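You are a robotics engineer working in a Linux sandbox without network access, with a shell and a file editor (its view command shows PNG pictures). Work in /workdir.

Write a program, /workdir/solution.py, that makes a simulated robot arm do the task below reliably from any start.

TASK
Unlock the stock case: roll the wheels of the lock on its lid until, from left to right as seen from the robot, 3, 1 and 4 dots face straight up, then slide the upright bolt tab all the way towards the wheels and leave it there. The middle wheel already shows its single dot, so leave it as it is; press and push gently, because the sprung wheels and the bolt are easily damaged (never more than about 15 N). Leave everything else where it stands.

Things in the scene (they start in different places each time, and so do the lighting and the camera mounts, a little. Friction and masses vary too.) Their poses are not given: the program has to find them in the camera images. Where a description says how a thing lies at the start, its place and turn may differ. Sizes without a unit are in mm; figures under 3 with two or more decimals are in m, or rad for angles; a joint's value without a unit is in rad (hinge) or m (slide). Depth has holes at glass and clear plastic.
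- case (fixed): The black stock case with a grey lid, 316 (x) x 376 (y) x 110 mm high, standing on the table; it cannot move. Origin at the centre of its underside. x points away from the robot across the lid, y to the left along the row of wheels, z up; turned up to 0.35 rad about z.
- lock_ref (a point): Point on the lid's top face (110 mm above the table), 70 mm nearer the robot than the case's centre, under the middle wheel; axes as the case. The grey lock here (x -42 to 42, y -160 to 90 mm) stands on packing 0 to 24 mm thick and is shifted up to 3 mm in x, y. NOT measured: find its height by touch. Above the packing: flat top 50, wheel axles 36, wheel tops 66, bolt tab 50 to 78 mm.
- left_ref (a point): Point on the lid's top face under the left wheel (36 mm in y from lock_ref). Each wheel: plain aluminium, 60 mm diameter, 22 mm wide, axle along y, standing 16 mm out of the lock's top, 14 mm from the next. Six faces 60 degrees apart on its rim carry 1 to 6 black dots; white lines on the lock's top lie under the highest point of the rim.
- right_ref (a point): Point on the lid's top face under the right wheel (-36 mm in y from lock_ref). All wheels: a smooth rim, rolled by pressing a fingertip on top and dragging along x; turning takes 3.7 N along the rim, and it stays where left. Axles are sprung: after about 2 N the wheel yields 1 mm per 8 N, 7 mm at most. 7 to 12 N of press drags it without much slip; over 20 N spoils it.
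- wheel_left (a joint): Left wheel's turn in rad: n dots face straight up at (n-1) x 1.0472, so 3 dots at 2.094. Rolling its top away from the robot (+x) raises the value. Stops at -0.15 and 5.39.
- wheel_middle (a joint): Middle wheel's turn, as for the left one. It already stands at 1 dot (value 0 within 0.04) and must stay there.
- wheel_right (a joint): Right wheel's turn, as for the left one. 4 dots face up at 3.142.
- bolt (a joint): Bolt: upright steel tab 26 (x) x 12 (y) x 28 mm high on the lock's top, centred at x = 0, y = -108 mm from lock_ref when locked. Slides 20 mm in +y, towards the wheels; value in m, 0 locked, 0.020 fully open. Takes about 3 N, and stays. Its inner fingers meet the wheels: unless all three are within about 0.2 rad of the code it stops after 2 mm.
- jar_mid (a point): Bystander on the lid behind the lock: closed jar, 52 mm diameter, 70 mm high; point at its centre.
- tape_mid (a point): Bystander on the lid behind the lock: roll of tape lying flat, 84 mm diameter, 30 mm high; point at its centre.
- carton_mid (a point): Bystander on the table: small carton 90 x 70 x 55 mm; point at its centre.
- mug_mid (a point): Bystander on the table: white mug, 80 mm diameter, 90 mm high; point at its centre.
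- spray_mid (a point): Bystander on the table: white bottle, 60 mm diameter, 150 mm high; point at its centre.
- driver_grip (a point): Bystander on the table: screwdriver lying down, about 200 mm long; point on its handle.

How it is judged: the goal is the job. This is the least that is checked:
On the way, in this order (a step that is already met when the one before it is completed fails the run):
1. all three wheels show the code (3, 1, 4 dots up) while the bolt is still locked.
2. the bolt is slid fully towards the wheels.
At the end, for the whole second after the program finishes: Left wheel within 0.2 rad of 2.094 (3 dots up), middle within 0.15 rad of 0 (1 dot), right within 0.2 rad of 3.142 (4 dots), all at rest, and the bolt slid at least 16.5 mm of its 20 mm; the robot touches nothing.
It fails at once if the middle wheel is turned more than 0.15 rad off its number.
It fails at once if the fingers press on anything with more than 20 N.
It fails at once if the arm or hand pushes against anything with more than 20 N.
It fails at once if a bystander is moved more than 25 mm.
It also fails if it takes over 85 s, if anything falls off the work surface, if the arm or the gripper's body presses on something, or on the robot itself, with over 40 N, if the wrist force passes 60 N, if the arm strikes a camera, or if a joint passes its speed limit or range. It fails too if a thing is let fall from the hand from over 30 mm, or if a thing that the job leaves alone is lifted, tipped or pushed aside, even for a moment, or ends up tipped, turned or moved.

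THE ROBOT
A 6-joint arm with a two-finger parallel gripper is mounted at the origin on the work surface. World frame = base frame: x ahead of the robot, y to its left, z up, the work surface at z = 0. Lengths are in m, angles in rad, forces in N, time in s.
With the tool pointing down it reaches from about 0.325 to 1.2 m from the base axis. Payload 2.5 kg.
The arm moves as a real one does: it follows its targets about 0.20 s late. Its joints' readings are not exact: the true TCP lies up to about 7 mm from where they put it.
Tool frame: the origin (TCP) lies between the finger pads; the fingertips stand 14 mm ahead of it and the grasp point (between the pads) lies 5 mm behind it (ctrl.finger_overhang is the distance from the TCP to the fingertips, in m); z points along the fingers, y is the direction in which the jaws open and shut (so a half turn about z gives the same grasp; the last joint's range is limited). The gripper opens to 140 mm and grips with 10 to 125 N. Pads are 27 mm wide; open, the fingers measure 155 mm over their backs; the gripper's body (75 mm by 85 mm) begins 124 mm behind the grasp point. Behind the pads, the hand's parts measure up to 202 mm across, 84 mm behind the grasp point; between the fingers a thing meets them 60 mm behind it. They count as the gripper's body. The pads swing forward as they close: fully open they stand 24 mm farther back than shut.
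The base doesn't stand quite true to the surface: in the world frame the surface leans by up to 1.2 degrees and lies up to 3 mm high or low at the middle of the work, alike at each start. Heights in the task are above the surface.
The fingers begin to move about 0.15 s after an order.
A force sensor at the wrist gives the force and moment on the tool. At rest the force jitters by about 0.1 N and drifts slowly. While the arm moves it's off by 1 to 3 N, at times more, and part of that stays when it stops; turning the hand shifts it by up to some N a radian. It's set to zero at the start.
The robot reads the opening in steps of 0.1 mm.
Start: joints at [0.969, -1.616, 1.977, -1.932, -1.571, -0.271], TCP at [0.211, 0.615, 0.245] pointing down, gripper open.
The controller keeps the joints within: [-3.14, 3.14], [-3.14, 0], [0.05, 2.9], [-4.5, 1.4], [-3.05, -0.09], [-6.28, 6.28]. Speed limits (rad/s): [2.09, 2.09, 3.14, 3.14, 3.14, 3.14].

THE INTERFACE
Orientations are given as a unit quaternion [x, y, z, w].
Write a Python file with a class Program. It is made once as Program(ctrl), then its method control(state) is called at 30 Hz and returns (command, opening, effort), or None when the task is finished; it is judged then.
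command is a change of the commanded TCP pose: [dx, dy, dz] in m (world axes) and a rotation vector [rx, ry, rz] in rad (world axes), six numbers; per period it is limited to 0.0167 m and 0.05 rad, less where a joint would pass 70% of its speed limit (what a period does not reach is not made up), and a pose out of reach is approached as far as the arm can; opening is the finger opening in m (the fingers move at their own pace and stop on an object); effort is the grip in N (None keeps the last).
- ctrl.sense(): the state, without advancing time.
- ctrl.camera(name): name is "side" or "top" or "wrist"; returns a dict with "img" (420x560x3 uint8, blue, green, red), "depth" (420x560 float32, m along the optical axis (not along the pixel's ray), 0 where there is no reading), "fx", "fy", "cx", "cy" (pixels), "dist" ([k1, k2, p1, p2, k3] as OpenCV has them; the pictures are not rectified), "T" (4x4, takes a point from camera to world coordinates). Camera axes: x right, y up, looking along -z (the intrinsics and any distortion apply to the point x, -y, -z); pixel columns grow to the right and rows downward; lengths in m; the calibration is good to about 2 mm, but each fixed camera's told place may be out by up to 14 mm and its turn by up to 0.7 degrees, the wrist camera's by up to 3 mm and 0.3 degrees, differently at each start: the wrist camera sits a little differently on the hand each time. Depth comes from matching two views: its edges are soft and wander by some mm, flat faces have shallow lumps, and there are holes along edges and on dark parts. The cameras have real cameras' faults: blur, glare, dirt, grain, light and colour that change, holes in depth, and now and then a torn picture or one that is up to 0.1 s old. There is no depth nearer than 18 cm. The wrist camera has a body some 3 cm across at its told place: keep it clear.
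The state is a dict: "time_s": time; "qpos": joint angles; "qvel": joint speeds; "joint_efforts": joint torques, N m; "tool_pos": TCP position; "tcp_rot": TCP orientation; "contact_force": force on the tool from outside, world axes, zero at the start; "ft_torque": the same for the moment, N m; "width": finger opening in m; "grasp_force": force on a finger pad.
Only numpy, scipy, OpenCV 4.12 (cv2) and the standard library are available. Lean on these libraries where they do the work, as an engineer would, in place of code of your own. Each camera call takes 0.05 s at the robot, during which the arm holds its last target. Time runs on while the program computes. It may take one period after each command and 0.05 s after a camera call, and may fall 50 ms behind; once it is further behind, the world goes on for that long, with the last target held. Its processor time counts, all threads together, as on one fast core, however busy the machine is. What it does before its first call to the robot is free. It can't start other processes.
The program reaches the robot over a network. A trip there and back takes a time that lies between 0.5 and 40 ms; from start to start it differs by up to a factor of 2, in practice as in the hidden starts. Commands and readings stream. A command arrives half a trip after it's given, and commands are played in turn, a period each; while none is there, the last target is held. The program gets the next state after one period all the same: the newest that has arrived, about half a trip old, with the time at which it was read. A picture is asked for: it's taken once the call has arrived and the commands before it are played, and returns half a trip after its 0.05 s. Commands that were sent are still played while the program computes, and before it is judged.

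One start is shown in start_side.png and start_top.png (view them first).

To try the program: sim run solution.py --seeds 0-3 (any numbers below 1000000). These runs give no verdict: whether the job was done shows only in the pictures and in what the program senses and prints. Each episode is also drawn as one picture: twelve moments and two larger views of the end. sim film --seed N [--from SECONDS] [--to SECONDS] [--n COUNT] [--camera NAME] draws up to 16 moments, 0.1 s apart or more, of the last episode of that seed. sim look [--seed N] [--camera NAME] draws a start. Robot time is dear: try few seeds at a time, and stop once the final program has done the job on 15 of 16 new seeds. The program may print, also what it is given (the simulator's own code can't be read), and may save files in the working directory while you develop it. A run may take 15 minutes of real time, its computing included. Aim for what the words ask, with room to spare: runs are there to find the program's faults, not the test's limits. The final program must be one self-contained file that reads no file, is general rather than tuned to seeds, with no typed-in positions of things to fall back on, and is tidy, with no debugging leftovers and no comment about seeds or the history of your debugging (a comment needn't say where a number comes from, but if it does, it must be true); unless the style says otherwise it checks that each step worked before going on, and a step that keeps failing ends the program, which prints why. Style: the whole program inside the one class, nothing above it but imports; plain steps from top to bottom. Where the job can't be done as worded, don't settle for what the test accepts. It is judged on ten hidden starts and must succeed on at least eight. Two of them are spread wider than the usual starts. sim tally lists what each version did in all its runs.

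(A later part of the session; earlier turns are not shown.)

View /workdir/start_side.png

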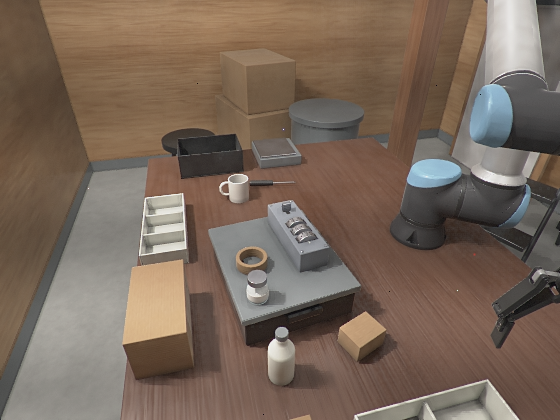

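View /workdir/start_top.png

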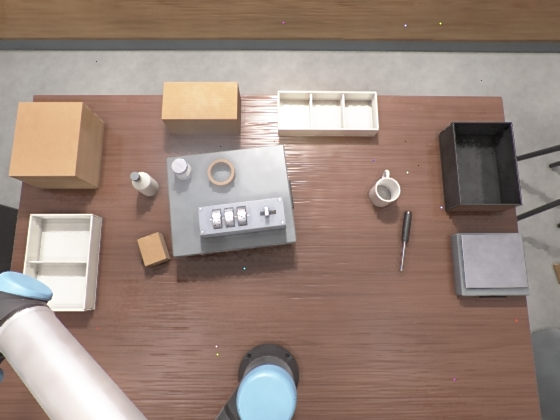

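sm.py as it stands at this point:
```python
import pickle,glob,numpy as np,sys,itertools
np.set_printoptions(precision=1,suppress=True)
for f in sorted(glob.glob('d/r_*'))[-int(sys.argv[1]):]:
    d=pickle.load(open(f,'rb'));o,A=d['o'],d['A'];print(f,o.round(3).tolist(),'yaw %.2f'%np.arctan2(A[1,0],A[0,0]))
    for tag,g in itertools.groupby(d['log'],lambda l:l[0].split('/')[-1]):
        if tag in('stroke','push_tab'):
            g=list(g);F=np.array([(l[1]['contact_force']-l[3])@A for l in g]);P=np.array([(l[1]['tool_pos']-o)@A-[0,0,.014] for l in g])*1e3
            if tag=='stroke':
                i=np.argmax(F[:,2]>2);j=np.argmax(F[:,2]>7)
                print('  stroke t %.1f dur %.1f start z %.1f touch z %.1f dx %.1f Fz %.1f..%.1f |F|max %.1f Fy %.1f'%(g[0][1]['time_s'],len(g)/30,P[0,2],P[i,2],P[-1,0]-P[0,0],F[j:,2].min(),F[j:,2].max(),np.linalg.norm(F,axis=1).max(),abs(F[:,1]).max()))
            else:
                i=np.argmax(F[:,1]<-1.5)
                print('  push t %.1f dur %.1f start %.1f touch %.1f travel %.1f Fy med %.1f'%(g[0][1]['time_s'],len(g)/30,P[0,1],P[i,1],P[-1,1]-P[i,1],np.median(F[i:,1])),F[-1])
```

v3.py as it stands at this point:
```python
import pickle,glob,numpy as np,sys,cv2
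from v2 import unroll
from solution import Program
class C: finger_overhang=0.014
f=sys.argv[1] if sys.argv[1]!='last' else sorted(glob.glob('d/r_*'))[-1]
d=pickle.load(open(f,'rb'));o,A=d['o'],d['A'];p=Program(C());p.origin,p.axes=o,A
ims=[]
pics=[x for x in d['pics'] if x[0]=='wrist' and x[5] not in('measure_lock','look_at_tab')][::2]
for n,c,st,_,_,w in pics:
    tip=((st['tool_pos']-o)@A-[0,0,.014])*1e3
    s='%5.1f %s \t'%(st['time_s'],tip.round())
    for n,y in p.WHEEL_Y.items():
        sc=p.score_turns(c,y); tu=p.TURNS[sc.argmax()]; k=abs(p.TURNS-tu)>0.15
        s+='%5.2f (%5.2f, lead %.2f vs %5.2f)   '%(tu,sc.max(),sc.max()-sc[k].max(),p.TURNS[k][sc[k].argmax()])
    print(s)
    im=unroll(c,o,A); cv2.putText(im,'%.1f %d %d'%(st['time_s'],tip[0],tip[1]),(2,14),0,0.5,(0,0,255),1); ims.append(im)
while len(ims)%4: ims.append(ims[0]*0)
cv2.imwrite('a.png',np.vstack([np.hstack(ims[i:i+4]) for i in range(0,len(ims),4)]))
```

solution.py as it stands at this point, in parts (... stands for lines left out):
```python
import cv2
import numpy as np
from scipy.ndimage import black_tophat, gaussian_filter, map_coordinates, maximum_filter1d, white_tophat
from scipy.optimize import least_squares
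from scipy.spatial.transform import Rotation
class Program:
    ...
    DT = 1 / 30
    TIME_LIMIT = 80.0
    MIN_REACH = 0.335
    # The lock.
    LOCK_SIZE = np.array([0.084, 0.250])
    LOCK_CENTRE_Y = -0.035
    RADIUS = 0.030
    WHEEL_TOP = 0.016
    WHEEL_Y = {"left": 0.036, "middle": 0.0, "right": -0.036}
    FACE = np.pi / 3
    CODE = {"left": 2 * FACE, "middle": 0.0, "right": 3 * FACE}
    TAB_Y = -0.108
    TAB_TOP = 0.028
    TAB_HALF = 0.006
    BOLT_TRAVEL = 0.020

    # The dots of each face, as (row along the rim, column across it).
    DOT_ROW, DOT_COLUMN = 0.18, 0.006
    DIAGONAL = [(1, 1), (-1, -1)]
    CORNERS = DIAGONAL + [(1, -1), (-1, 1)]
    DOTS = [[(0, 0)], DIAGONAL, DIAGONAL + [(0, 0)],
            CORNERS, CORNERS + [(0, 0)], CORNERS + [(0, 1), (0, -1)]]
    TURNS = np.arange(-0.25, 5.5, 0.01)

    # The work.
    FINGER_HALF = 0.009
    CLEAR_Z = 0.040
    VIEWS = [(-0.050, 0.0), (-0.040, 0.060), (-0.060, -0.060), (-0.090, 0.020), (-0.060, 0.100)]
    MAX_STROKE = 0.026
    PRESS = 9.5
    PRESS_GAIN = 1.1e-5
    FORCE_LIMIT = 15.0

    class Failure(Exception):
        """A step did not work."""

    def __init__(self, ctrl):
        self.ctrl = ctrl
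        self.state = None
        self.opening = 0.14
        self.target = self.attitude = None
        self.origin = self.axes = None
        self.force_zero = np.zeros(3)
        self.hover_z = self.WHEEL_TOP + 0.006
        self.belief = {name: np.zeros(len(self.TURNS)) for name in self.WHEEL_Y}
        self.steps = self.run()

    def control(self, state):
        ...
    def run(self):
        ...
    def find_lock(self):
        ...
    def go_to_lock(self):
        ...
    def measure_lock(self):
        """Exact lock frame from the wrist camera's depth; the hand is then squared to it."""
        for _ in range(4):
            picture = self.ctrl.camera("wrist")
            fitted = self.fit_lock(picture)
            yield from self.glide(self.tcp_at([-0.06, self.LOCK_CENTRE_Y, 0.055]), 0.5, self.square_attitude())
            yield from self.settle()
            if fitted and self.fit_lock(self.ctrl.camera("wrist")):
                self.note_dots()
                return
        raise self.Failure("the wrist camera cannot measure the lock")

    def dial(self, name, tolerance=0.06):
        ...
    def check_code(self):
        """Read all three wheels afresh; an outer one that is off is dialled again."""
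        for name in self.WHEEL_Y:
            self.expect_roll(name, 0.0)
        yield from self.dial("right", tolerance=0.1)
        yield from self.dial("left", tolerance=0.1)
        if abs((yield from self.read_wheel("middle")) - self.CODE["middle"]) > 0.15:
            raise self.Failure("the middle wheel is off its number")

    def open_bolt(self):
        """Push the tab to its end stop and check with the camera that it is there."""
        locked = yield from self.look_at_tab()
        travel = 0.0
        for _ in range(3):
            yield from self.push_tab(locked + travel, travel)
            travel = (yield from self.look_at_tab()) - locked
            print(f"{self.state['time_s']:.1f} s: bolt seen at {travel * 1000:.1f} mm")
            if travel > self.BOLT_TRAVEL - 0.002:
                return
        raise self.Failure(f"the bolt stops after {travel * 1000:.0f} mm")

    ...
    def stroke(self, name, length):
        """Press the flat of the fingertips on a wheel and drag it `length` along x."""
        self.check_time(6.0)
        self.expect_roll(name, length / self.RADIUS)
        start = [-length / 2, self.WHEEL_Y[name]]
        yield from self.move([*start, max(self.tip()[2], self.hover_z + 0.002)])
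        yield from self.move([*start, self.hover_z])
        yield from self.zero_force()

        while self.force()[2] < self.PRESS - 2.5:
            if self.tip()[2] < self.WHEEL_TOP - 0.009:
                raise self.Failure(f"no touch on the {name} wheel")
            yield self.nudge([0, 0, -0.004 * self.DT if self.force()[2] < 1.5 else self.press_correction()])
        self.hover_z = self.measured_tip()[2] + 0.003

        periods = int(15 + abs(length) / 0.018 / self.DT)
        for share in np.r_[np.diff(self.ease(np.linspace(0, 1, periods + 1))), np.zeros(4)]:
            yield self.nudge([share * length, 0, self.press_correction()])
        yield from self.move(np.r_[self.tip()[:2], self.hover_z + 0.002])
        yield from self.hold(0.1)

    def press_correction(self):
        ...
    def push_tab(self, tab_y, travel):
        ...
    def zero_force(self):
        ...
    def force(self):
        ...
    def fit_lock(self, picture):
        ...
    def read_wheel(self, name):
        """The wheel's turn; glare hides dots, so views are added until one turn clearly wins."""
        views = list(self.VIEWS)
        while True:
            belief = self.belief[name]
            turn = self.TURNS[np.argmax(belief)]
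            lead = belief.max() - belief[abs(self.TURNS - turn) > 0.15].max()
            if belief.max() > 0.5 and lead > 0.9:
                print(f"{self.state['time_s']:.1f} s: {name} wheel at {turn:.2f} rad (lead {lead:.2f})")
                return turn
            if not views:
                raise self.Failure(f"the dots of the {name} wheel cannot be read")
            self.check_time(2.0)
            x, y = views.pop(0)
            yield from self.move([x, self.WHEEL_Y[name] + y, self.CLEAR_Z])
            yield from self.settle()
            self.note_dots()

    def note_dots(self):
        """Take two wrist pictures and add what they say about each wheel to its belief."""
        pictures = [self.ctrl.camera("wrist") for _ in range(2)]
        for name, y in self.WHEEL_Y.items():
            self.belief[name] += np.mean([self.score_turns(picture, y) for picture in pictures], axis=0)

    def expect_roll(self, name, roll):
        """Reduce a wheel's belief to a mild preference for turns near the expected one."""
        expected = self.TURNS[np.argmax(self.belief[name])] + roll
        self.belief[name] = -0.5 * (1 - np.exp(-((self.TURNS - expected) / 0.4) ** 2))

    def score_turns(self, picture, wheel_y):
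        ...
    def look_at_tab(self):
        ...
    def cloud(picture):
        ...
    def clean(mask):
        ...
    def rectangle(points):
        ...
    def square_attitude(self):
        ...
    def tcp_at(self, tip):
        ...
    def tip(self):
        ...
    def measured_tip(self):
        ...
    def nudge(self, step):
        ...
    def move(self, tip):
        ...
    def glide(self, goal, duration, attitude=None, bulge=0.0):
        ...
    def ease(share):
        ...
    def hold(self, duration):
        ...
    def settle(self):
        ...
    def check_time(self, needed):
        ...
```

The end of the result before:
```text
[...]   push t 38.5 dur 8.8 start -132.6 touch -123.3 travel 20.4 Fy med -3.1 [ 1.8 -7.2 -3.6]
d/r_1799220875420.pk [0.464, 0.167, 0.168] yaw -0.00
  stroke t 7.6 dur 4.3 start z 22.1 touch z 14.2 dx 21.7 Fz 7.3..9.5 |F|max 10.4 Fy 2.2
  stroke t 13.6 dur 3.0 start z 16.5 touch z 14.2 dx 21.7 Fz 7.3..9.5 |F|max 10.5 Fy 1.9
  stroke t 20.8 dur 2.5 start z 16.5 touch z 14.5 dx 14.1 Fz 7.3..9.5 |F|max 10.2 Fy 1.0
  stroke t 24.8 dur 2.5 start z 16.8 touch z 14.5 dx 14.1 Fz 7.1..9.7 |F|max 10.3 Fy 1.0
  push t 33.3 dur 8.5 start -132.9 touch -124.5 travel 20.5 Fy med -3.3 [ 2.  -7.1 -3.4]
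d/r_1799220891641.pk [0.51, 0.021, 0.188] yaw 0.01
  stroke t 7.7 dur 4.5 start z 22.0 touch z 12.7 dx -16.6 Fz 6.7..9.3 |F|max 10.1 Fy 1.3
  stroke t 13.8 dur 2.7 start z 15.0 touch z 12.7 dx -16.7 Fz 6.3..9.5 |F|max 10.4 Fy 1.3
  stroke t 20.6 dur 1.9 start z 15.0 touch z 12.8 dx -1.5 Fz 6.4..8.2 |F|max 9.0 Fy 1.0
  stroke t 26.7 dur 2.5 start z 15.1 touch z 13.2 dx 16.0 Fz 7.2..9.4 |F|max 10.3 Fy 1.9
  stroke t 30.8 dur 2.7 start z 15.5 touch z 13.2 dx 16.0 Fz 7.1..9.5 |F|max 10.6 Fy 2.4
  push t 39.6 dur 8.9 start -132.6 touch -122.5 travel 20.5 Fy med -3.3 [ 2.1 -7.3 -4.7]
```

```bash
cd /workdir; python3 - <<'E'
s=open('solution.py').read()
def rep(a,b):
    global s
    assert s.count(a)==1,a
    s=s.replace(a,b)
rep("""        start = [-length / 2, self.WHEEL_Y[name]]
""","""        if length < 0:
            length -= self.BACKLASH
        start = [-length / 2, self.WHEEL_Y[name]]
""")
rep("    PRESS = 9.5\n","    BACKLASH = 0.001  # a stroke towards the robot loses this much to the arm's flex\n    PRESS = 9.5\n")
rep("self.hover_z = self.WHEEL_TOP + 0.006","self.hover_z = self.WHEEL_TOP + 0.007")
open('solution.py','w').write(s)
E
cat solution.py wrap.txt | sed 's/CODE = {"left": 2 \* FACE, "middle": 0.0, "right": 3 \* FACE}/CODE = {"left": 5 * FACE, "middle": 0.0, "right": 0.0}/' > stress.py; sim run stress.py --seeds 3; python3 sm.py 1; python3 v3.py last
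```

View /workdir/a.png

```text
seed 3: ran (73.43 s, 0.07 s of it while the program computed)
  peaks (forces smoothed over 0.04 s; joint_speed as a share of its limit): {'wrist_N': 10.93, 'joint_speed': 0.46}
  printed:
    5.3 s: left wheel at 2.46 rad (lead 1.50)
    18.8 s: left wheel at 3.86 rad (lead 3.06)
    30.3 s: left wheel at 5.24 rad (lead 3.93)
    30.3 s: right wheel at 2.47 rad (lead 5.84)
    42.4 s: right wheel at 0.82 rad (lead 2.00)
    49.6 s: right wheel at 0.03 rad (lead 1.83)
    50.1 s: right wheel at 0.03 rad (lead 1.61)
    50.1 s: left wheel at 5.23 rad (lead 3.96)
    50.1 s: middle wheel at 0.02 rad (lead 2.20)
    59.8 s: bolt seen at 1.8 mm
    71.0 s: bolt seen at 1.8 mm
    Stopped: out of time
    /workdir/d/r_1799221074806.pk
seed 3 drawn, picture: /workdir/pics/film_19_3.png
1 run
d/r_1799221074806.pk [0.434, -0.025, 0.186] yaw -0.13
  stroke t 7.6 dur 4.6 start z 23.0 touch z 13.8 dx 20.5 Fz 7.0..9.5 |F|max 10.3 Fy 1.2
  stroke t 13.9 dur 2.9 start z 16.2 touch z 13.9 dx 20.5 Fz 7.1..9.4 |F|max 10.4 Fy 1.4
  stroke t 20.8 dur 2.9 start z 16.2 touch z 13.9 dx 20.3 Fz 7.1..9.5 |F|max 10.2 Fy 1.4
  stroke t 25.3 dur 2.9 start z 16.2 touch z 13.8 dx 20.3 Fz 7.1..9.3 |F|max 10.1 Fy 1.1
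  stroke t 32.5 dur 3.2 start z 16.1 touch z 13.9 dx -24.2 Fz 6.8..10.1 |F|max 11.3 Fy 2.8
  stroke t 37.3 dur 3.1 start z 16.2 touch z 13.8 dx -24.2 Fz 6.8..9.9 |F|max 10.9 Fy 2.4
  stroke t 44.5 dur 3.2 start z 16.2 touch z 13.9 dx -24.1 Fz 6.7..9.9 |F|max 10.9 Fy 2.7
  push t 53.6 dur 4.1 start -132.7 touch -123.4 travel 2.4 Fy med -3.5 [ 1.6 -7.3 -4.3]
  push t 61.8 dur 7.2 start -130.9 touch -121.2 travel 0.3 Fy med -4.6 [ 1.2 -7.2 -4.3]
  5.3 [-60. -35.  55.] 	 2.46 ( 6.86, lead 1.55 vs  4.56)    0.02 ( 2.48, lead 1.60 vs  2.11)    2.46 ( 6.77, lead 1.97 vs  4.55)   
 18.8 [-50.  36.  40.] 	 3.86 ( 8.40, lead 2.57 vs  4.91)    0.03 ( 2.76, lead 1.77 vs  2.12)    2.47 ( 6.63, lead 1.96 vs  4.57)   
 30.3 [-50.  36.  40.] 	 5.24 ( 7.62, lead 3.45 vs  4.19)    0.03 ( 2.75, lead 1.78 vs  2.11)    2.47 ( 6.64, lead 1.96 vs  4.57)   
 42.4 [-50. -36.  40.] 	 5.23 ( 7.59, lead 3.49 vs  4.18)    0.02 ( 2.17, lead 1.53 vs  2.11)    0.82 ( 3.20, lead 1.49 vs  2.92)   
 49.6 [-50. -36.  40.] 	 5.23 ( 7.78, lead 3.49 vs  4.18)    0.02 ( 2.44, lead 1.64 vs  2.11)    0.03 ( 2.26, lead 1.26 vs  2.12)   
 50.1 [-50. -36.  40.] 	 5.23 ( 7.58, lead 3.45 vs  4.18)    0.02 ( 2.39, lead 1.71 vs  2.11)    0.02 ( 1.96, lead 1.11 vs  2.11)
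```

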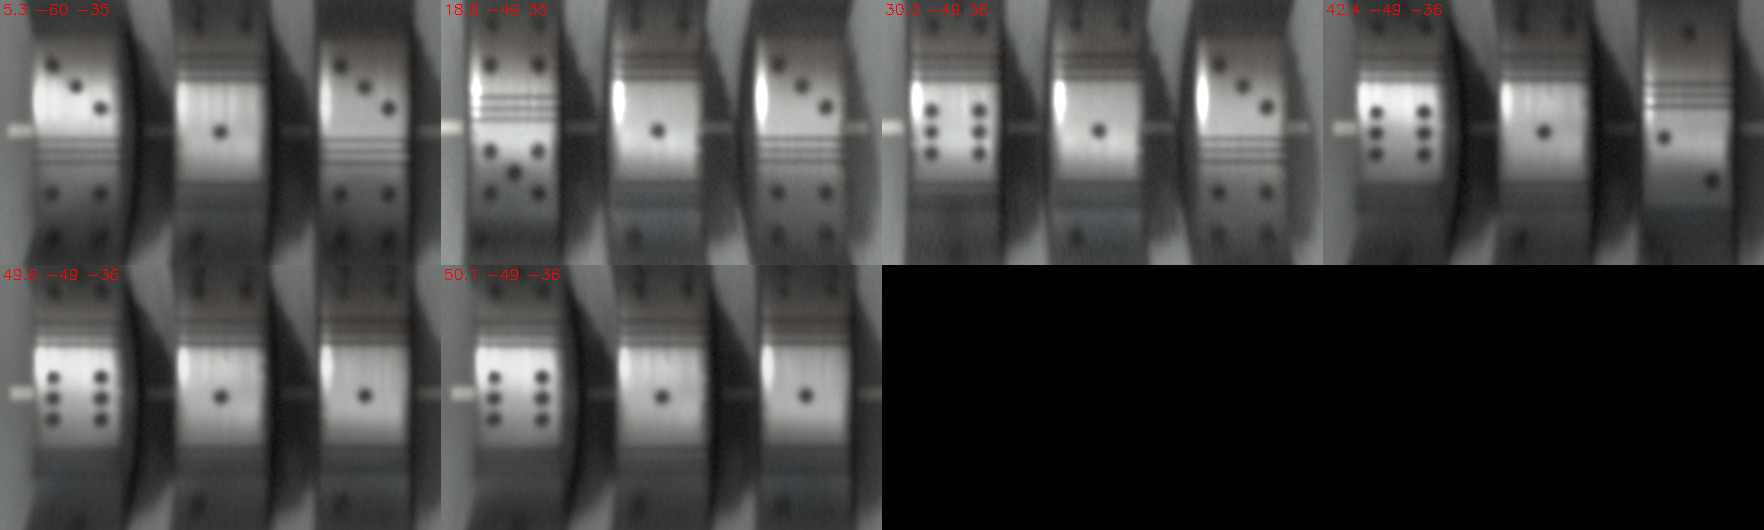

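```bash
cd /workdir; python3 - <<'E'
s=open('solution.py').read()
def rep(a,b):
    global s
    assert s.count(a)==1,a
    s=s.replace(a,b)
rep("""        travel = 0.0
        for _ in range(3):""","""        travel = 0.0
        for _ in range(2):""")
rep("""                print(f"{self.state['time_s']:.1f} s: {name} wheel at {turn:.2f} rad (lead {lead:.2f})")
""","")
rep("""            print(f"{self.state['time_s']:.1f} s: bolt seen at {travel * 1000:.1f} mm")
            if travel > self.BOLT_TRAVEL - 0.002:
                return
""","""            if travel > self.BOLT_TRAVEL - 0.002:
                print(f"The bolt has slid {travel * 1000:.1f} mm.")
                return
""")
rep("""            raise self.Failure("the middle wheel is off its number")
""","""            raise self.Failure("the middle wheel is off its number")
        print("The wheels stand at", ", ".join(f"{self.likeliest(name):.2f}" for name in self.WHEEL_Y), "rad.")
""")
rep("""            belief = self.belief[name]
            turn = self.TURNS[np.argmax(belief)]
""","""            belief, turn = self.belief[name], self.likeliest(name)
""")
rep("""    def note_dots(self):""","""    def likeliest(self, name):
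        return self.TURNS[np.argmax(self.belief[name])]

    def note_dots(self):""")
rep("expected = self.TURNS[np.argmax(self.belief[name])] + roll","expected = self.likeliest(name) + roll")
rep("""            picture = self.ctrl.camera("wrist")
            fitted = self.fit_lock(picture)
""","""            fitted = self.fit_lock(self.ctrl.camera("wrist"))
""")
rep("    VIEWS = [","    # Where the fingertips stand, as (x, y) from a wheel, to look at it.\n    VIEWS = [")
rep("    TURNS = np.arange(-0.25, 5.5, 0.01)\n","    # A wheel's belief holds a score for each of these turns.\n    TURNS = np.arange(-0.25, 5.5, 0.01)\n")
rep("PRESS_GAIN = 1.1e-5","PRESS_GAIN = 1.1e-5  # m per period and N")
open('solution.py','w').write(s)
E
cat solution.py; sim run solution.py --seeds 100-107
```

```text
import cv2
import numpy as np
from scipy.ndimage import black_tophat, gaussian_filter, map_coordinates, maximum_filter1d, white_tophat
from scipy.optimize import least_squares
from scipy.spatial.transform import Rotation


class Program:
    """Dials 3-1-4 on the lock with the shut fingertips, then slides the bolt open.

    Places are fingertip places in the lock's frame: origin on the lock's flat top at the middle
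    wheel, x away from the robot, y to the left, z up. Every step that moves is a generator
    which yields one command per control period.
    """

    DT = 1 / 30
    TIME_LIMIT = 80.0
    MIN_REACH = 0.335

    # The lock.
    LOCK_SIZE = np.array([0.084, 0.250])
    LOCK_CENTRE_Y = -0.035
    RADIUS = 0.030
    WHEEL_TOP = 0.016
    WHEEL_Y = {"left": 0.036, "middle": 0.0, "right": -0.036}
    FACE = np.pi / 3
    CODE = {"left": 2 * FACE, "middle": 0.0, "right": 3 * FACE}
    TAB_Y = -0.108
    TAB_TOP = 0.028
    TAB_HALF = 0.006
    BOLT_TRAVEL = 0.020

    # The dots of each face, as (row along the rim, column across it).
    DOT_ROW, DOT_COLUMN = 0.18, 0.006
    DIAGONAL = [(1, 1), (-1, -1)]
    CORNERS = DIAGONAL + [(1, -1), (-1, 1)]
    DOTS = [[(0, 0)], DIAGONAL, DIAGONAL + [(0, 0)],
            CORNERS, CORNERS + [(0, 0)], CORNERS + [(0, 1), (0, -1)]]
    # A wheel's belief holds a score for each of these turns.
    TURNS = np.arange(-0.25, 5.5, 0.01)

    # The work.
    FINGER_HALF = 0.009
    CLEAR_Z = 0.040
    # Where the fingertips stand, as (x, y) from a wheel, to look at it.
    VIEWS = [(-0.050, 0.0), (-0.040, 0.060), (-0.060, -0.060), (-0.090, 0.020), (-0.060, 0.100)]
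    MAX_STROKE = 0.026
    BACKLASH = 0.001  # a stroke towards the robot loses this much to the arm's flex
    PRESS = 9.5
    PRESS_GAIN = 1.1e-5  # m per period and N
    FORCE_LIMIT = 15.0

    class Failure(Exception):
        """A step did not work."""

    def __init__(self, ctrl):
        self.ctrl = ctrl
        self.state = None
        self.opening = 0.14
        self.target = self.attitude = None
        self.origin = self.axes = None
        self.force_zero = np.zeros(3)
        self.hover_z = self.WHEEL_TOP + 0.007
        self.belief = {name: np.zeros(len(self.TURNS)) for name in self.WHEEL_Y}
        self.steps = self.run()

    def control(self, state):
        self.state = state
        command = next(self.steps, None)
        return None if command is None else (command, self.opening, 40.0)

    # ---------------------------------------------------------------- the job

    def run(self):
        self.target = np.array(self.state["tool_pos"])
        self.attitude = Rotation.from_quat(self.state["tcp_rot"])
        try:
            self.find_lock()
            yield from self.go_to_lock()
            yield from self.measure_lock()
            yield from self.dial("left")
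            yield from self.dial("right")
            yield from self.check_code()
            yield from self.open_bolt()
            print("Done: the wheels show 3, 1, 4 and the bolt is open.")
        except self.Failure as reason:
            print("Stopped:", reason)
        yield from self.glide(self.target + [0, 0, 0.04], 0.6)
        yield from self.hold(0.3)

    def find_lock(self):
        """Rough lock frame from the top camera: the raised block of the lock's size."""
        for _ in range(4):
            points, valid = self.cloud(self.ctrl.camera("top"))
            blocks = []
            for level in np.arange(0.125, 0.19, 0.01):
                raised = valid & (points[..., 2] > level) & (points[..., 2] < 0.24)
                _, labels, stats, _ = cv2.connectedComponentsWithStats(self.clean(raised))
                for label in 1 + np.flatnonzero(stats[1:, cv2.CC_STAT_AREA] > 1000):
                    block = points[raised & (labels == label)]
                    if len(block) < 1000:
                        continue
                    centre, size, yaw = self.rectangle(block)
                    if np.all(abs(size - self.LOCK_SIZE - 0.01) < 0.02) and abs(yaw) < 1.0:
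                        blocks.append([*centre, np.median(block[:, 2]), yaw])
            if blocks:
                *centre, yaw = np.median(blocks, axis=0)
                self.axes = Rotation.from_euler("z", yaw).as_matrix()
                self.origin = centre - self.LOCK_CENTRE_Y * self.axes[:, 1]
                return
        raise self.Failure("the top camera does not see the lock")

    def go_to_lock(self):
        """Shut the fingers, rise, and swing round the base to above the lock."""
        self.opening = 0.0
        goal = self.tcp_at([-0.06, self.LOCK_CENTRE_Y, 0.065])
        yield from self.glide(np.r_[self.target[:2], goal[2] + 0.03], 0.7)
        halfway = (self.target + goal) / 2
        radius = (np.hypot(*self.target[:2]) + np.hypot(*goal[:2])) / 2
        bulge = np.r_[halfway[:2] * (radius / np.hypot(*halfway[:2]) - 1), 0.01]
        duration = max(3.0, np.linalg.norm(goal - self.target) / 0.24)
        yield from self.glide(goal, duration, self.square_attitude(), bulge)
        yield from self.settle()
        if self.state["width"] > 0.003:
            raise self.Failure("the fingers did not shut")

    def measure_lock(self):
        """Exact lock frame from the wrist camera's depth; the hand is then squared to it."""
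        for _ in range(4):
            fitted = self.fit_lock(self.ctrl.camera("wrist"))
            yield from self.glide(self.tcp_at([-0.06, self.LOCK_CENTRE_Y, 0.055]), 0.5, self.square_attitude())
            yield from self.settle()
            if fitted and self.fit_lock(self.ctrl.camera("wrist")):
                self.note_dots()
                return
        raise self.Failure("the wrist camera cannot measure the lock")

    def dial(self, name, tolerance=0.06):
        """Read the wheel and roll it, until it shows its number."""
        for _ in range(7):
            error = self.CODE[name] - (yield from self.read_wheel(name))
            if abs(error) < tolerance:
                return
            strokes = int(np.ceil(abs(error) * self.RADIUS / self.MAX_STROKE))
            for _ in range(min(strokes, 2)):
                yield from self.stroke(name, error * self.RADIUS / strokes)
            yield from self.move(np.r_[self.tip()[:2], self.TAB_TOP])
        raise self.Failure(f"the {name} wheel does not come to its number")

    def check_code(self):
        """Read all three wheels afresh; an outer one that is off is dialled again."""
        for name in self.WHEEL_Y:
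            self.expect_roll(name, 0.0)
        yield from self.dial("right", tolerance=0.1)
        yield from self.dial("left", tolerance=0.1)
        if abs((yield from self.read_wheel("middle")) - self.CODE["middle"]) > 0.15:
            raise self.Failure("the middle wheel is off its number")
        print("The wheels stand at", ", ".join(f"{self.likeliest(name):.2f}" for name in self.WHEEL_Y), "rad.")

    def open_bolt(self):
        """Push the tab to its end stop and check with the camera that it is there."""
        locked = yield from self.look_at_tab()
        travel = 0.0
        for _ in range(2):
            yield from self.push_tab(locked + travel, travel)
            travel = (yield from self.look_at_tab()) - locked
            if travel > self.BOLT_TRAVEL - 0.002:
                print(f"The bolt has slid {travel * 1000:.1f} mm.")
                return
        raise self.Failure(f"the bolt stops after {travel * 1000:.0f} mm")

    # ---------------------------------------------------------------- touching

    def stroke(self, name, length):
        """Press the flat of the fingertips on a wheel and drag it `length` along x."""
        self.check_time(6.0)
        self.expect_roll(name, length / self.RADIUS)
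        if length < 0:
            length -= self.BACKLASH
        start = [-length / 2, self.WHEEL_Y[name]]
        yield from self.move([*start, max(self.tip()[2], self.hover_z + 0.002)])
        yield from self.move([*start, self.hover_z])
        yield from self.zero_force()

        while self.force()[2] < self.PRESS - 2.5:
            if self.tip()[2] < self.WHEEL_TOP - 0.009:
                raise self.Failure(f"no touch on the {name} wheel")
            yield self.nudge([0, 0, -0.004 * self.DT if self.force()[2] < 1.5 else self.press_correction()])
        self.hover_z = self.measured_tip()[2] + 0.003

        periods = int(15 + abs(length) / 0.018 / self.DT)
        for share in np.r_[np.diff(self.ease(np.linspace(0, 1, periods + 1))), np.zeros(4)]:
            yield self.nudge([share * length, 0, self.press_correction()])
        yield from self.move(np.r_[self.tip()[:2], self.hover_z + 0.002])
        yield from self.hold(0.1)

    def press_correction(self):
        """Change of height, for one period, that steers the press towards PRESS."""
        force = self.force()
        if np.linalg.norm(force) > self.FORCE_LIMIT:
            raise self.Failure(f"the wheel pushes back with {np.linalg.norm(force):.0f} N")
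        return np.clip(self.PRESS_GAIN * (force[2] - self.PRESS), -0.0001, 0.0002)

    def push_tab(self, tab_y, travel):
        """Set the fingers down beyond the tab, `travel` open, and push it until it stops."""
        self.check_time(12.0)
        contact = tab_y - self.TAB_HALF - self.FINGER_HALF
        yield from self.move([0, contact - 0.009, self.CLEAR_Z])
        yield from self.move([0, contact - 0.009, 0.012])
        yield from self.zero_force()

        while self.force()[1] > -1.5:
            if self.tip()[1] > contact + 0.008:
                raise self.Failure("no touch on the bolt tab")
            yield self.nudge([0, (0.004 if travel < 0.001 else 0.0015) * self.DT, 0])
        locked = self.measured_tip()[1] - travel

        # The stops are hard and the arm is late: creep wherever the bolt may meet one.
        while self.force()[1] > -7.0 and travel < self.BOLT_TRAVEL + 0.005:
            travel = self.tip()[1] - locked
            yield self.nudge([0, (0.008 if 0.004 < travel < 0.0175 else 0.0015) * self.DT, 0])
        yield self.nudge([0, -0.001, 0])
        yield from self.move(self.tip() - [0, 0.005, 0])
        yield from self.move(np.r_[self.tip()[:2], self.CLEAR_Z])

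    def zero_force(self):
        yield from self.settle()
        readings = []
        for _ in range(4):
            readings.append(self.state["contact_force"])
            yield from self.hold(self.DT)
        self.force_zero = np.mean(readings, axis=0)

    def force(self):
        return (self.state["contact_force"] - self.force_zero) @ self.axes

    # ---------------------------------------------------------------- seeing

    def fit_lock(self, picture):
        """Refine the lock's frame from a wrist picture; False if the shape does not match."""
        points, valid = self.cloud(picture)
        local = (points - self.origin) @ self.axes
        near = valid & np.all(abs(local - [0, self.LOCK_CENTRE_Y, 0]) < [0.072, 0.16, 0.03], axis=-1)
        if near.sum() < 10000:
            return False

        # The flat top gives the height and the lean, its outline the place and the turn.
        sample = local[near][::7]
        design = np.c_[sample[:, :2], np.ones(len(sample))]
        plane = np.array([0, 0, np.median(sample[:, 2])])
        for band in (0.006, 0.003, 0.002):
            flat = abs(sample[:, 2] - design @ plane) < band
            plane = np.linalg.lstsq(design[flat], sample[flat, 2], rcond=None)[0]
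        top = near & (abs(local[..., 2] - local[..., :2] @ plane[:2] - plane[2]) < 0.004)
        count, labels, stats, _ = cv2.connectedComponentsWithStats(self.clean(top))
        if count < 2:
            return False
        centre, size, yaw = self.rectangle(local[top & (labels == 1 + np.argmax(stats[1:, cv2.CC_STAT_AREA]))])
        if np.any(abs(size - self.LOCK_SIZE) > 0.007):
            return False
        turn = Rotation.from_euler("zyx", [yaw, -plane[0], plane[1]]).as_matrix()
        origin = self.origin + self.axes @ (np.r_[centre, plane @ np.r_[centre, 1]] - self.LOCK_CENTRE_Y * turn[:, 1])
        axes = self.axes @ turn

        # The rims give the axle, and so the line along which the wheels are highest.
        x, y, z = ((points[near] - origin) @ axes).T
        off_wheel = np.min([abs(y - wheel_y) for wheel_y in self.WHEEL_Y.values()], axis=0)
        rim = (off_wheel < 0.006) & (abs(x) < 0.02) & (z > 0.005)
        if rim.sum() < 500:
            return False
        axle_z = self.WHEEL_TOP - self.RADIUS
        axle = least_squares(lambda c: 1000 * (np.hypot(x[rim] - c[0], z[rim] - c[1]) - self.RADIUS),
                             [0, axle_z], loss="soft_l1", f_scale=0.5).x
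        if np.any(abs(axle - [0, axle_z]) > 0.004):
            return False
        self.origin, self.axes = origin + axes @ [axle[0], 0, axle[1] - axle_z], axes
        return True

    def read_wheel(self, name):
        """The wheel's turn; glare hides dots, so views are added until one turn clearly wins."""
        views = list(self.VIEWS)
        while True:
            belief, turn = self.belief[name], self.likeliest(name)
            lead = belief.max() - belief[abs(self.TURNS - turn) > 0.15].max()
            if belief.max() > 0.5 and lead > 0.9:
                return turn
            if not views:
                raise self.Failure(f"the dots of the {name} wheel cannot be read")
            self.check_time(2.0)
            x, y = views.pop(0)
            yield from self.move([x, self.WHEEL_Y[name] + y, self.CLEAR_Z])
            yield from self.settle()
            self.note_dots()

    def likeliest(self, name):
        return self.TURNS[np.argmax(self.belief[name])]

    def note_dots(self):
        """Take two wrist pictures and add what they say about each wheel to its belief."""
        pictures = [self.ctrl.camera("wrist") for _ in range(2)]
        for name, y in self.WHEEL_Y.items():
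            self.belief[name] += np.mean([self.score_turns(picture, y) for picture in pictures], axis=0)

    def expect_roll(self, name, roll):
        """Reduce a wheel's belief to a mild preference for turns near the expected one."""
        expected = self.likeliest(name) + roll
        self.belief[name] = -0.5 * (1 - np.exp(-((self.TURNS - expected) / 0.4) ** 2))

    def score_turns(self, picture, wheel_y):
        """For each of TURNS: the dots seen where that turn puts dots, less those missing."""
        pitch = 0.0005
        angles = np.arange(-1.1, 1.1, pitch / self.RADIUS)
        across = np.arange(-22, 23) * pitch
        angle, y = np.meshgrid(angles, wheel_y + across, indexing="ij")
        rim = np.stack([self.RADIUS * np.sin(angle), y, self.WHEEL_TOP - self.RADIUS * (1 - np.cos(angle))], -1)
        x, y, z = np.moveaxis((rim @ self.axes.T + self.origin - picture["T"][:3, 3]) @ picture["T"][:3, :3], -1, 0)
        pixels = [picture["cy"] + picture["fy"] * y / z, picture["cx"] - picture["fx"] * x / z]
        grey = cv2.cvtColor(picture["img"], cv2.COLOR_BGR2GRAY)
        burnt = (grey < 50) & (cv2.dilate(grey, np.ones((7, 7), np.uint8)) > 250)
        grey[cv2.dilate(burnt.astype(np.uint8), np.ones((3, 3), np.uint8)) > 0] = 255  # the worst glare reads black
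        grey = cv2.medianBlur(grey, 3).astype(float)
        strip = gaussian_filter(map_coordinates(grey, pixels, order=1, mode="nearest"), 1.0)

        # A dot is a dark patch that is short both across and along the rim, unlike grooves and streaks.
        shade = np.log(strip + 5)
        darkness = white_tophat(black_tophat(shade, (1, 15)), (31, 1))
        dot = maximum_filter1d(gaussian_filter(np.tanh(darkness / (0.08 + 4 / (strip + 5))), 1.5), 3, axis=1)
        weight = np.clip((1.03 - abs(angle)) / 0.2, 0, 1)
        vote = weight * (dot - np.where(strip > 245, 0.15, 0.3)) / 0.6

        score = np.zeros(len(self.TURNS))
        for face, dots in enumerate(self.DOTS):
            for row, column in dots:
                place = (self.TURNS - face * self.FACE + row * self.DOT_ROW + np.pi) % (2 * np.pi) - np.pi
                score += np.interp(place, angles, vote[:, np.argmin(abs(across - column * self.DOT_COLUMN))])
        return score

    def look_at_tab(self):
        """The y of the bolt tab's middle, from the depth of its top."""
        yield from self.move([-0.045, self.TAB_Y + self.BOLT_TRAVEL / 2, self.CLEAR_Z])
        yield from self.settle()
        for _ in range(4):
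            points, valid = self.cloud(self.ctrl.camera("wrist"))
            local = (points[valid] - self.origin) @ self.axes
            middle = [0, self.TAB_Y + self.BOLT_TRAVEL / 2, self.TAB_TOP]
            top = local[np.all(abs(local - middle) < [0.018, 0.026, 0.004], axis=1)]
            if len(top) > 200:
                return np.mean(np.percentile(top[:, 1], [5, 95]))
        raise self.Failure("the bolt tab cannot be seen")

    @staticmethod
    def cloud(picture):
        """The world point of every pixel, and which pixels have depth."""
        depth = picture["depth"]
        pixels = np.stack(np.indices(depth.shape, np.float32)[::-1], -1).reshape(-1, 1, 2)
        matrix = np.array([[picture["fx"], 0, picture["cx"]], [0, picture["fy"], picture["cy"]], [0, 0, 1]])
        rays = cv2.undistortPoints(pixels, matrix, np.asarray(picture["dist"])).reshape(*depth.shape, 2)
        points = np.stack([rays[..., 0] * depth, -rays[..., 1] * depth, -depth], -1)
        return points @ picture["T"][:3, :3].T + picture["T"][:3, 3], depth > 0

    @staticmethod
    def clean(mask):
        """The mask without pinholes and specks."""
        mask = cv2.morphologyEx(mask.astype(np.uint8), cv2.MORPH_CLOSE, np.ones((3, 3), np.uint8))
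        return cv2.morphologyEx(mask, cv2.MORPH_OPEN, np.ones((5, 5), np.uint8))

    @staticmethod
    def rectangle(points):
        """Centre, (short, long) sides and heading of the short side of the points' outline."""
        centre, size, degrees = cv2.minAreaRect(points[:, :2].astype(np.float32))
        heading = np.radians(degrees) + (0 if size[0] < size[1] else np.pi / 2)
        return np.array(centre), np.sort(size), (heading + np.pi / 2) % np.pi - np.pi / 2

    # ---------------------------------------------------------------- moving

    def square_attitude(self):
        """Fingers down on the lock, pads' width along x, camera on the far side."""
        return Rotation.from_matrix(self.axes * [1, -1, -1])

    def tcp_at(self, tip):
        """The TCP's world place for a fingertip place, kept within the arm's reach."""
        tcp = self.origin + self.axes @ (np.asarray(tip) + [0, 0, self.ctrl.finger_overhang])
        tcp[:2] *= max(1.0, self.MIN_REACH / np.hypot(*tcp[:2]))
        return tcp

    def tip(self):
        return (self.target - self.origin) @ self.axes - [0, 0, self.ctrl.finger_overhang]

    def measured_tip(self):
        return self.tip() + (self.state["tool_pos"] - self.target) @ self.axes

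    def nudge(self, step):
        step = self.axes @ step
        self.target = self.target + step
        return np.r_[step, 0, 0, 0]

    def move(self, tip):
        goal = self.tcp_at(tip)
        distance = np.linalg.norm(goal - self.target)
        if distance > 1e-5:
            yield from self.glide(goal, 0.1 + 2.6 * np.sqrt(distance))

    def glide(self, goal, duration, attitude=None, bulge=0.0):
        """A smooth move of the TCP; `bulge` bends the path at its middle."""
        start, periods = self.target, int(np.ceil(duration / self.DT))
        turn = np.zeros(3) if attitude is None else (attitude * self.attitude.inv()).as_rotvec()
        shares = self.ease(np.linspace(0, 1, periods + 1))
        for before, share in zip(shares, shares[1:]):
            place = start + share * (goal - start) + 4 * share * (1 - share) * bulge
            command = np.r_[place - self.target, (share - before) * turn]
            self.target, self.attitude = place, Rotation.from_rotvec(command[3:]) * self.attitude
            yield command

    @staticmethod
    def ease(share):
        return (1 - np.cos(np.pi * share)) / 2

    def hold(self, duration):
        for _ in range(round(duration / self.DT)):
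            yield np.zeros(6)

    def settle(self):
        """Wait until the arm has caught up with its target."""
        yield from self.hold(0.2)
        for _ in range(45):
            if np.linalg.norm(self.state["tool_pos"] - self.target) < 0.0004:
                yield from self.hold(0.1)
                return
            yield from self.hold(self.DT)
        raise self.Failure("the arm does not reach its target")

    def check_time(self, needed):
        if self.state["time_s"] + needed > self.TIME_LIMIT:
            raise self.Failure("out of time")
seed 100: ran (43.38 s)
  peaks (forces smoothed over 0.04 s; joint_speed as a share of its limit): {'wrist_N': 10.13, 'joint_speed': 0.34}
  printed:
    The wheels stand at 2.10, 0.03, 3.16 rad.
    The bolt has slid 19.4 mm.
    Done: the wheels show 3, 1, 4 and the bolt is open.
seed 101: ran (47.03 s)
  peaks (forces smoothed over 0.04 s; joint_speed as a share of its limit): {'wrist_N': 10.66, 'joint_speed': 0.36}
  printed:
    The wheels stand at 2.10, 0.03, 3.12 rad.
    The bolt has slid 19.8 mm.
    Done: the wheels show 3, 1, 4 and the bolt is open.
seed 102: ran (46.71 s)
  peaks (forces smoothed over 0.04 s; joint_speed as a share of its limit): {'wrist_N': 10.98, 'joint_speed': 0.4}
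  printed:
    The wheels stand at 2.11, 0.00, 3.12 rad.
    The bolt has slid 19.1 mm.
    Done: the wheels show 3, 1, 4 and the bolt is open.
seed 103: ran (42.21 s)
  peaks (forces smoothed over 0.04 s; joint_speed as a share of its limit): {'wrist_N': 10.23, 'joint_speed': 0.34}
  printed:
    The wheels stand at 2.09, 0.01, 3.14 rad.
    The bolt has slid 19.8 mm.
    Done: the wheels show 3, 1, 4 and the bolt is open.
seed 104: ran (41.56 s)
  peaks (forces smoothed over 0.04 s; joint_speed as a share of its limit): {'wrist_N': 10.29, 'joint_speed': 0.32}
  printed:
    The wheels stand at 2.10, 0.00, 3.16 rad.
    The bolt has slid 19.6 mm.
    Done: the wheels show 3, 1, 4 and the bolt is open.
seed 105: ran (43.78 s)
  peaks (forces smoothed over 0.04 s; joint_speed as a share of its limit): {'wrist_N': 10.48, 'joint_speed': 0.39}
  printed:
    The wheels stand at 2.08, 0.00, 3.13 rad.
    The bolt has slid 19.9 mm.
    Done: the wheels show 3, 1, 4 and the bolt is open.
seed 106: ran (42.48 s)
  peaks (forces smoothed over 0.04 s; joint_speed as a share of its limit): {'wrist_N': 10.22, 'joint_speed': 0.4}
  printed:
    The wheels stand at 2.09, -0.01, 3.14 rad.
    The bolt has slid 19.7 mm.
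    Done: the wheels show 3, 1, 4 and the bolt is open.
seed 107: ran (46.21 s)
  peaks (forces smoothed over 0.04 s; joint_speed as a share of its limit): {'wrist_N': 10.16, 'joint_speed': 0.39}
  printed:
    The wheels stand at 2.10, -0.03, 3.12 rad.
    The bolt has slid 19.7 mm.
    Done: the wheels show 3, 1, 4 and the bolt is open.
seed 100 drawn, picture: /workdir/pics/film_27_100.png
seed 101 drawn, picture: /workdir/pics/film_27_101.png
seed 102 drawn, picture: /workdir/pics/film_27_102.png
seed 103 drawn, picture: /workdir/pics/film_27_103.png
seed 104 drawn, picture: /workdir/pics/film_27_104.png
seed 105 drawn, picture: /workdir/pics/film_27_105.png
seed 106 drawn, picture: /workdir/pics/film_27_106.png
seed 107 drawn, picture: /workdir/pics/film_27_107.png
8 run
```

```bash
cd /workdir; sim run solution.py --seeds 108-115 | grep -v drawn; sim tally; python3 - <<'E'
import cv2,glob,numpy as np
ims=[]
for s in range(100,116):
    im=cv2.imread(sorted(glob.glob('pics/film_*_%d.png'%s))[-1])[675+90:675+250,20:400]
    im=cv2.resize(im,None,fx=1.5,fy=1.5,interpolation=cv2.INTER_CUBIC);cv2.putText(im,str(s),(4,18),0,0.6,(0,0,255),2);ims.append(im)
ims+=[ims[0]*0]*2
cv2.imwrite('a.png',np.vstack([np.hstack(ims[i:i+3]) for i in range(0,18,3)]))
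E
```

View /workdir/a.png

```text
seed 108: ran (41.66 s)
  peaks (forces smoothed over 0.04 s; joint_speed as a share of its limit): {'wrist_N': 10.71, 'joint_speed': 0.45}
  printed:
    The wheels stand at 2.09, -0.01, 3.13 rad.
    The bolt has slid 19.7 mm.
    Done: the wheels show 3, 1, 4 and the bolt is open.
seed 109: ran (36.43 s)
  peaks (forces smoothed over 0.04 s; joint_speed as a share of its limit): {'wrist_N': 10.35, 'joint_speed': 0.36}
  printed:
    The wheels stand at 2.10, 0.00, 3.14 rad.
    The bolt has slid 19.5 mm.
    Done: the wheels show 3, 1, 4 and the bolt is open.
seed 110: ran (47.48 s)
  peaks (forces smoothed over 0.04 s; joint_speed as a share of its limit): {'wrist_N': 10.21, 'joint_speed': 0.37}
  printed:
    The wheels stand at 2.10, 0.03, 3.14 rad.
    The bolt has slid 19.3 mm.
    Done: the wheels show 3, 1, 4 and the bolt is open.
seed 111: ran (42.86 s)
  peaks (forces smoothed over 0.04 s; joint_speed as a share of its limit): {'wrist_N': 10.5, 'joint_speed': 0.41}
  printed:
    The wheels stand at 2.10, 0.00, 3.12 rad.
    The bolt has slid 19.5 mm.
    Done: the wheels show 3, 1, 4 and the bolt is open.
seed 112: ran (41.55 s)
  peaks (forces smoothed over 0.04 s; joint_speed as a share of its limit): {'wrist_N': 10.4, 'joint_speed': 0.32}
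  printed:
    The wheels stand at 2.09, -0.03, 3.15 rad.
    The bolt has slid 19.4 mm.
    Done: the wheels show 3, 1, 4 and the bolt is open.
seed 113: ran (46.97 s)
  peaks (forces smoothed over 0.04 s; joint_speed as a share of its limit): {'wrist_N': 10.27, 'joint_speed': 0.4}
  printed:
    The wheels stand at 2.10, 0.01, 3.13 rad.
    The bolt has slid 19.4 mm.
    Done: the wheels show 3, 1, 4 and the bolt is open.
seed 114: ran (42.78 s)
  peaks (forces smoothed over 0.04 s; joint_speed as a share of its limit): {'wrist_N': 11.05, 'joint_speed': 0.48}
  printed:
    The wheels stand at 2.09, -0.02, 3.10 rad.
    The bolt has slid 20.0 mm.
    Done: the wheels show 3, 1, 4 and the bolt is open.
seed 115: ran (45.13 s)
  peaks (forces smoothed over 0.04 s; joint_speed as a share of its limit): {'wrist_N': 10.76, 'joint_speed': 0.46}
  printed:
    The wheels stand at 2.08, 0.02, 3.10 rad.
    The bolt has slid 19.3 mm.
    Done: the wheels show 3, 1, 4 and the bolt is open.
8 run
version 1, cap.py: 6 runs, on seeds 0-5; peak wrist force 0 N, highest fall 0 mm, largest shift of a thing to be left alone 0 mm
version 2, exp1.py: 4 runs, on seeds 0-3; peak wrist force 1 N, highest fall 0 mm, largest shift of a thing to be left alone 0 mm
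version 3, dbg.py: 1 runs, on seeds 0; peak wrist force 10 N, highest fall 0 mm, largest shift of a thing to be left alone 0 mm
version 4, dbg.py: 1 runs, on seeds 1; peak wrist force 10 N, highest fall 0 mm, largest shift of a thing to be left alone 0 mm
version 5, dbg.py: 6 runs, on seeds 2-7; peak wrist force 10 N, highest fall 0 mm, largest shift of a thing to be left alone 0 mm
version 6, stress.py: 1 runs, on seeds 3; peak wrist force 11 N, highest fall 0 mm, largest shift of a thing to be left alone 0 mm
version 7, solution.py as it stands: 16 runs, on seeds 100-115; peak wrist force 11 N, highest fall 0 mm, largest shift of a thing to be left alone 0 mm
```

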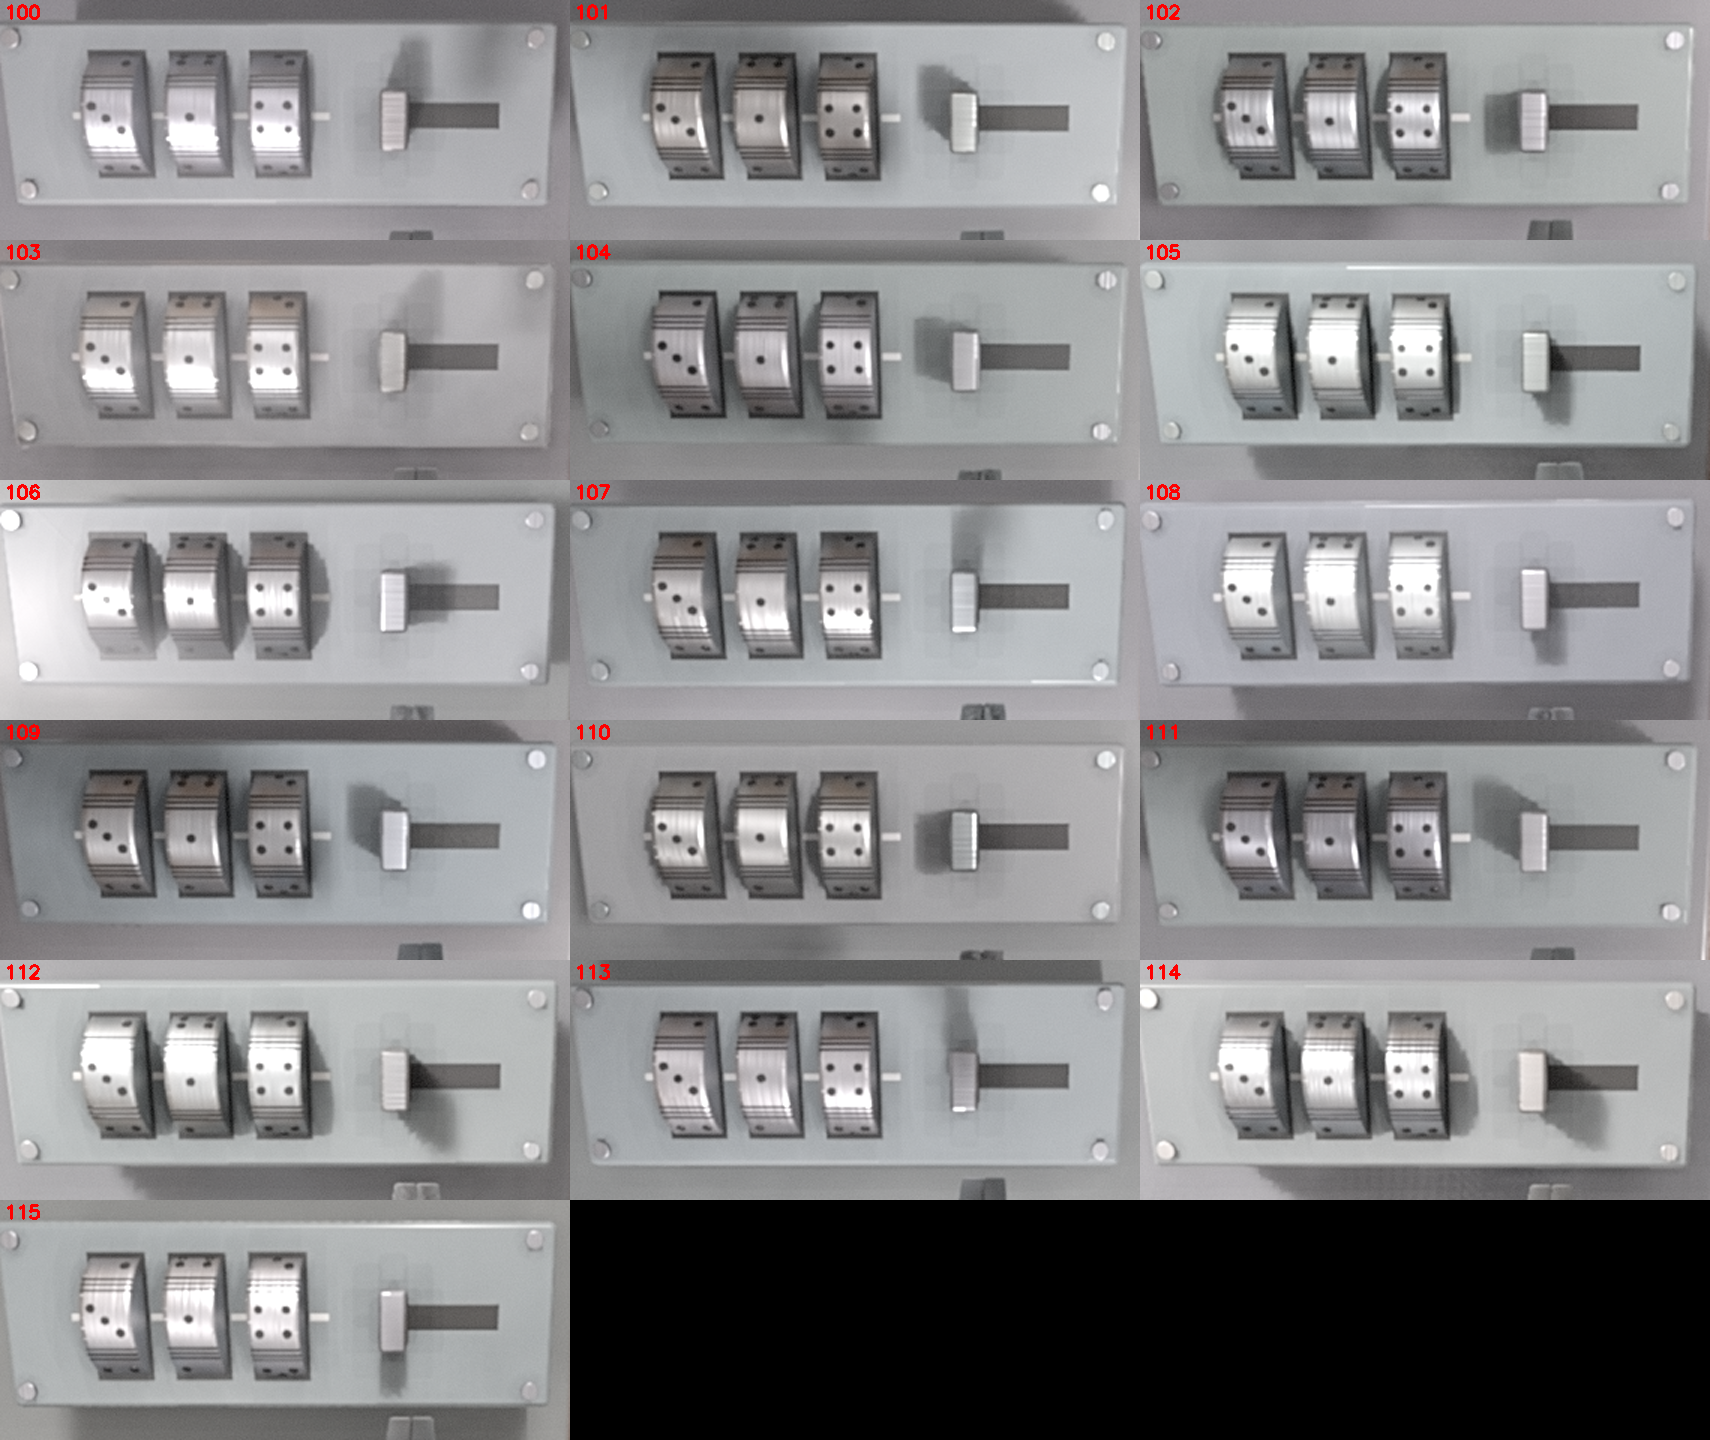

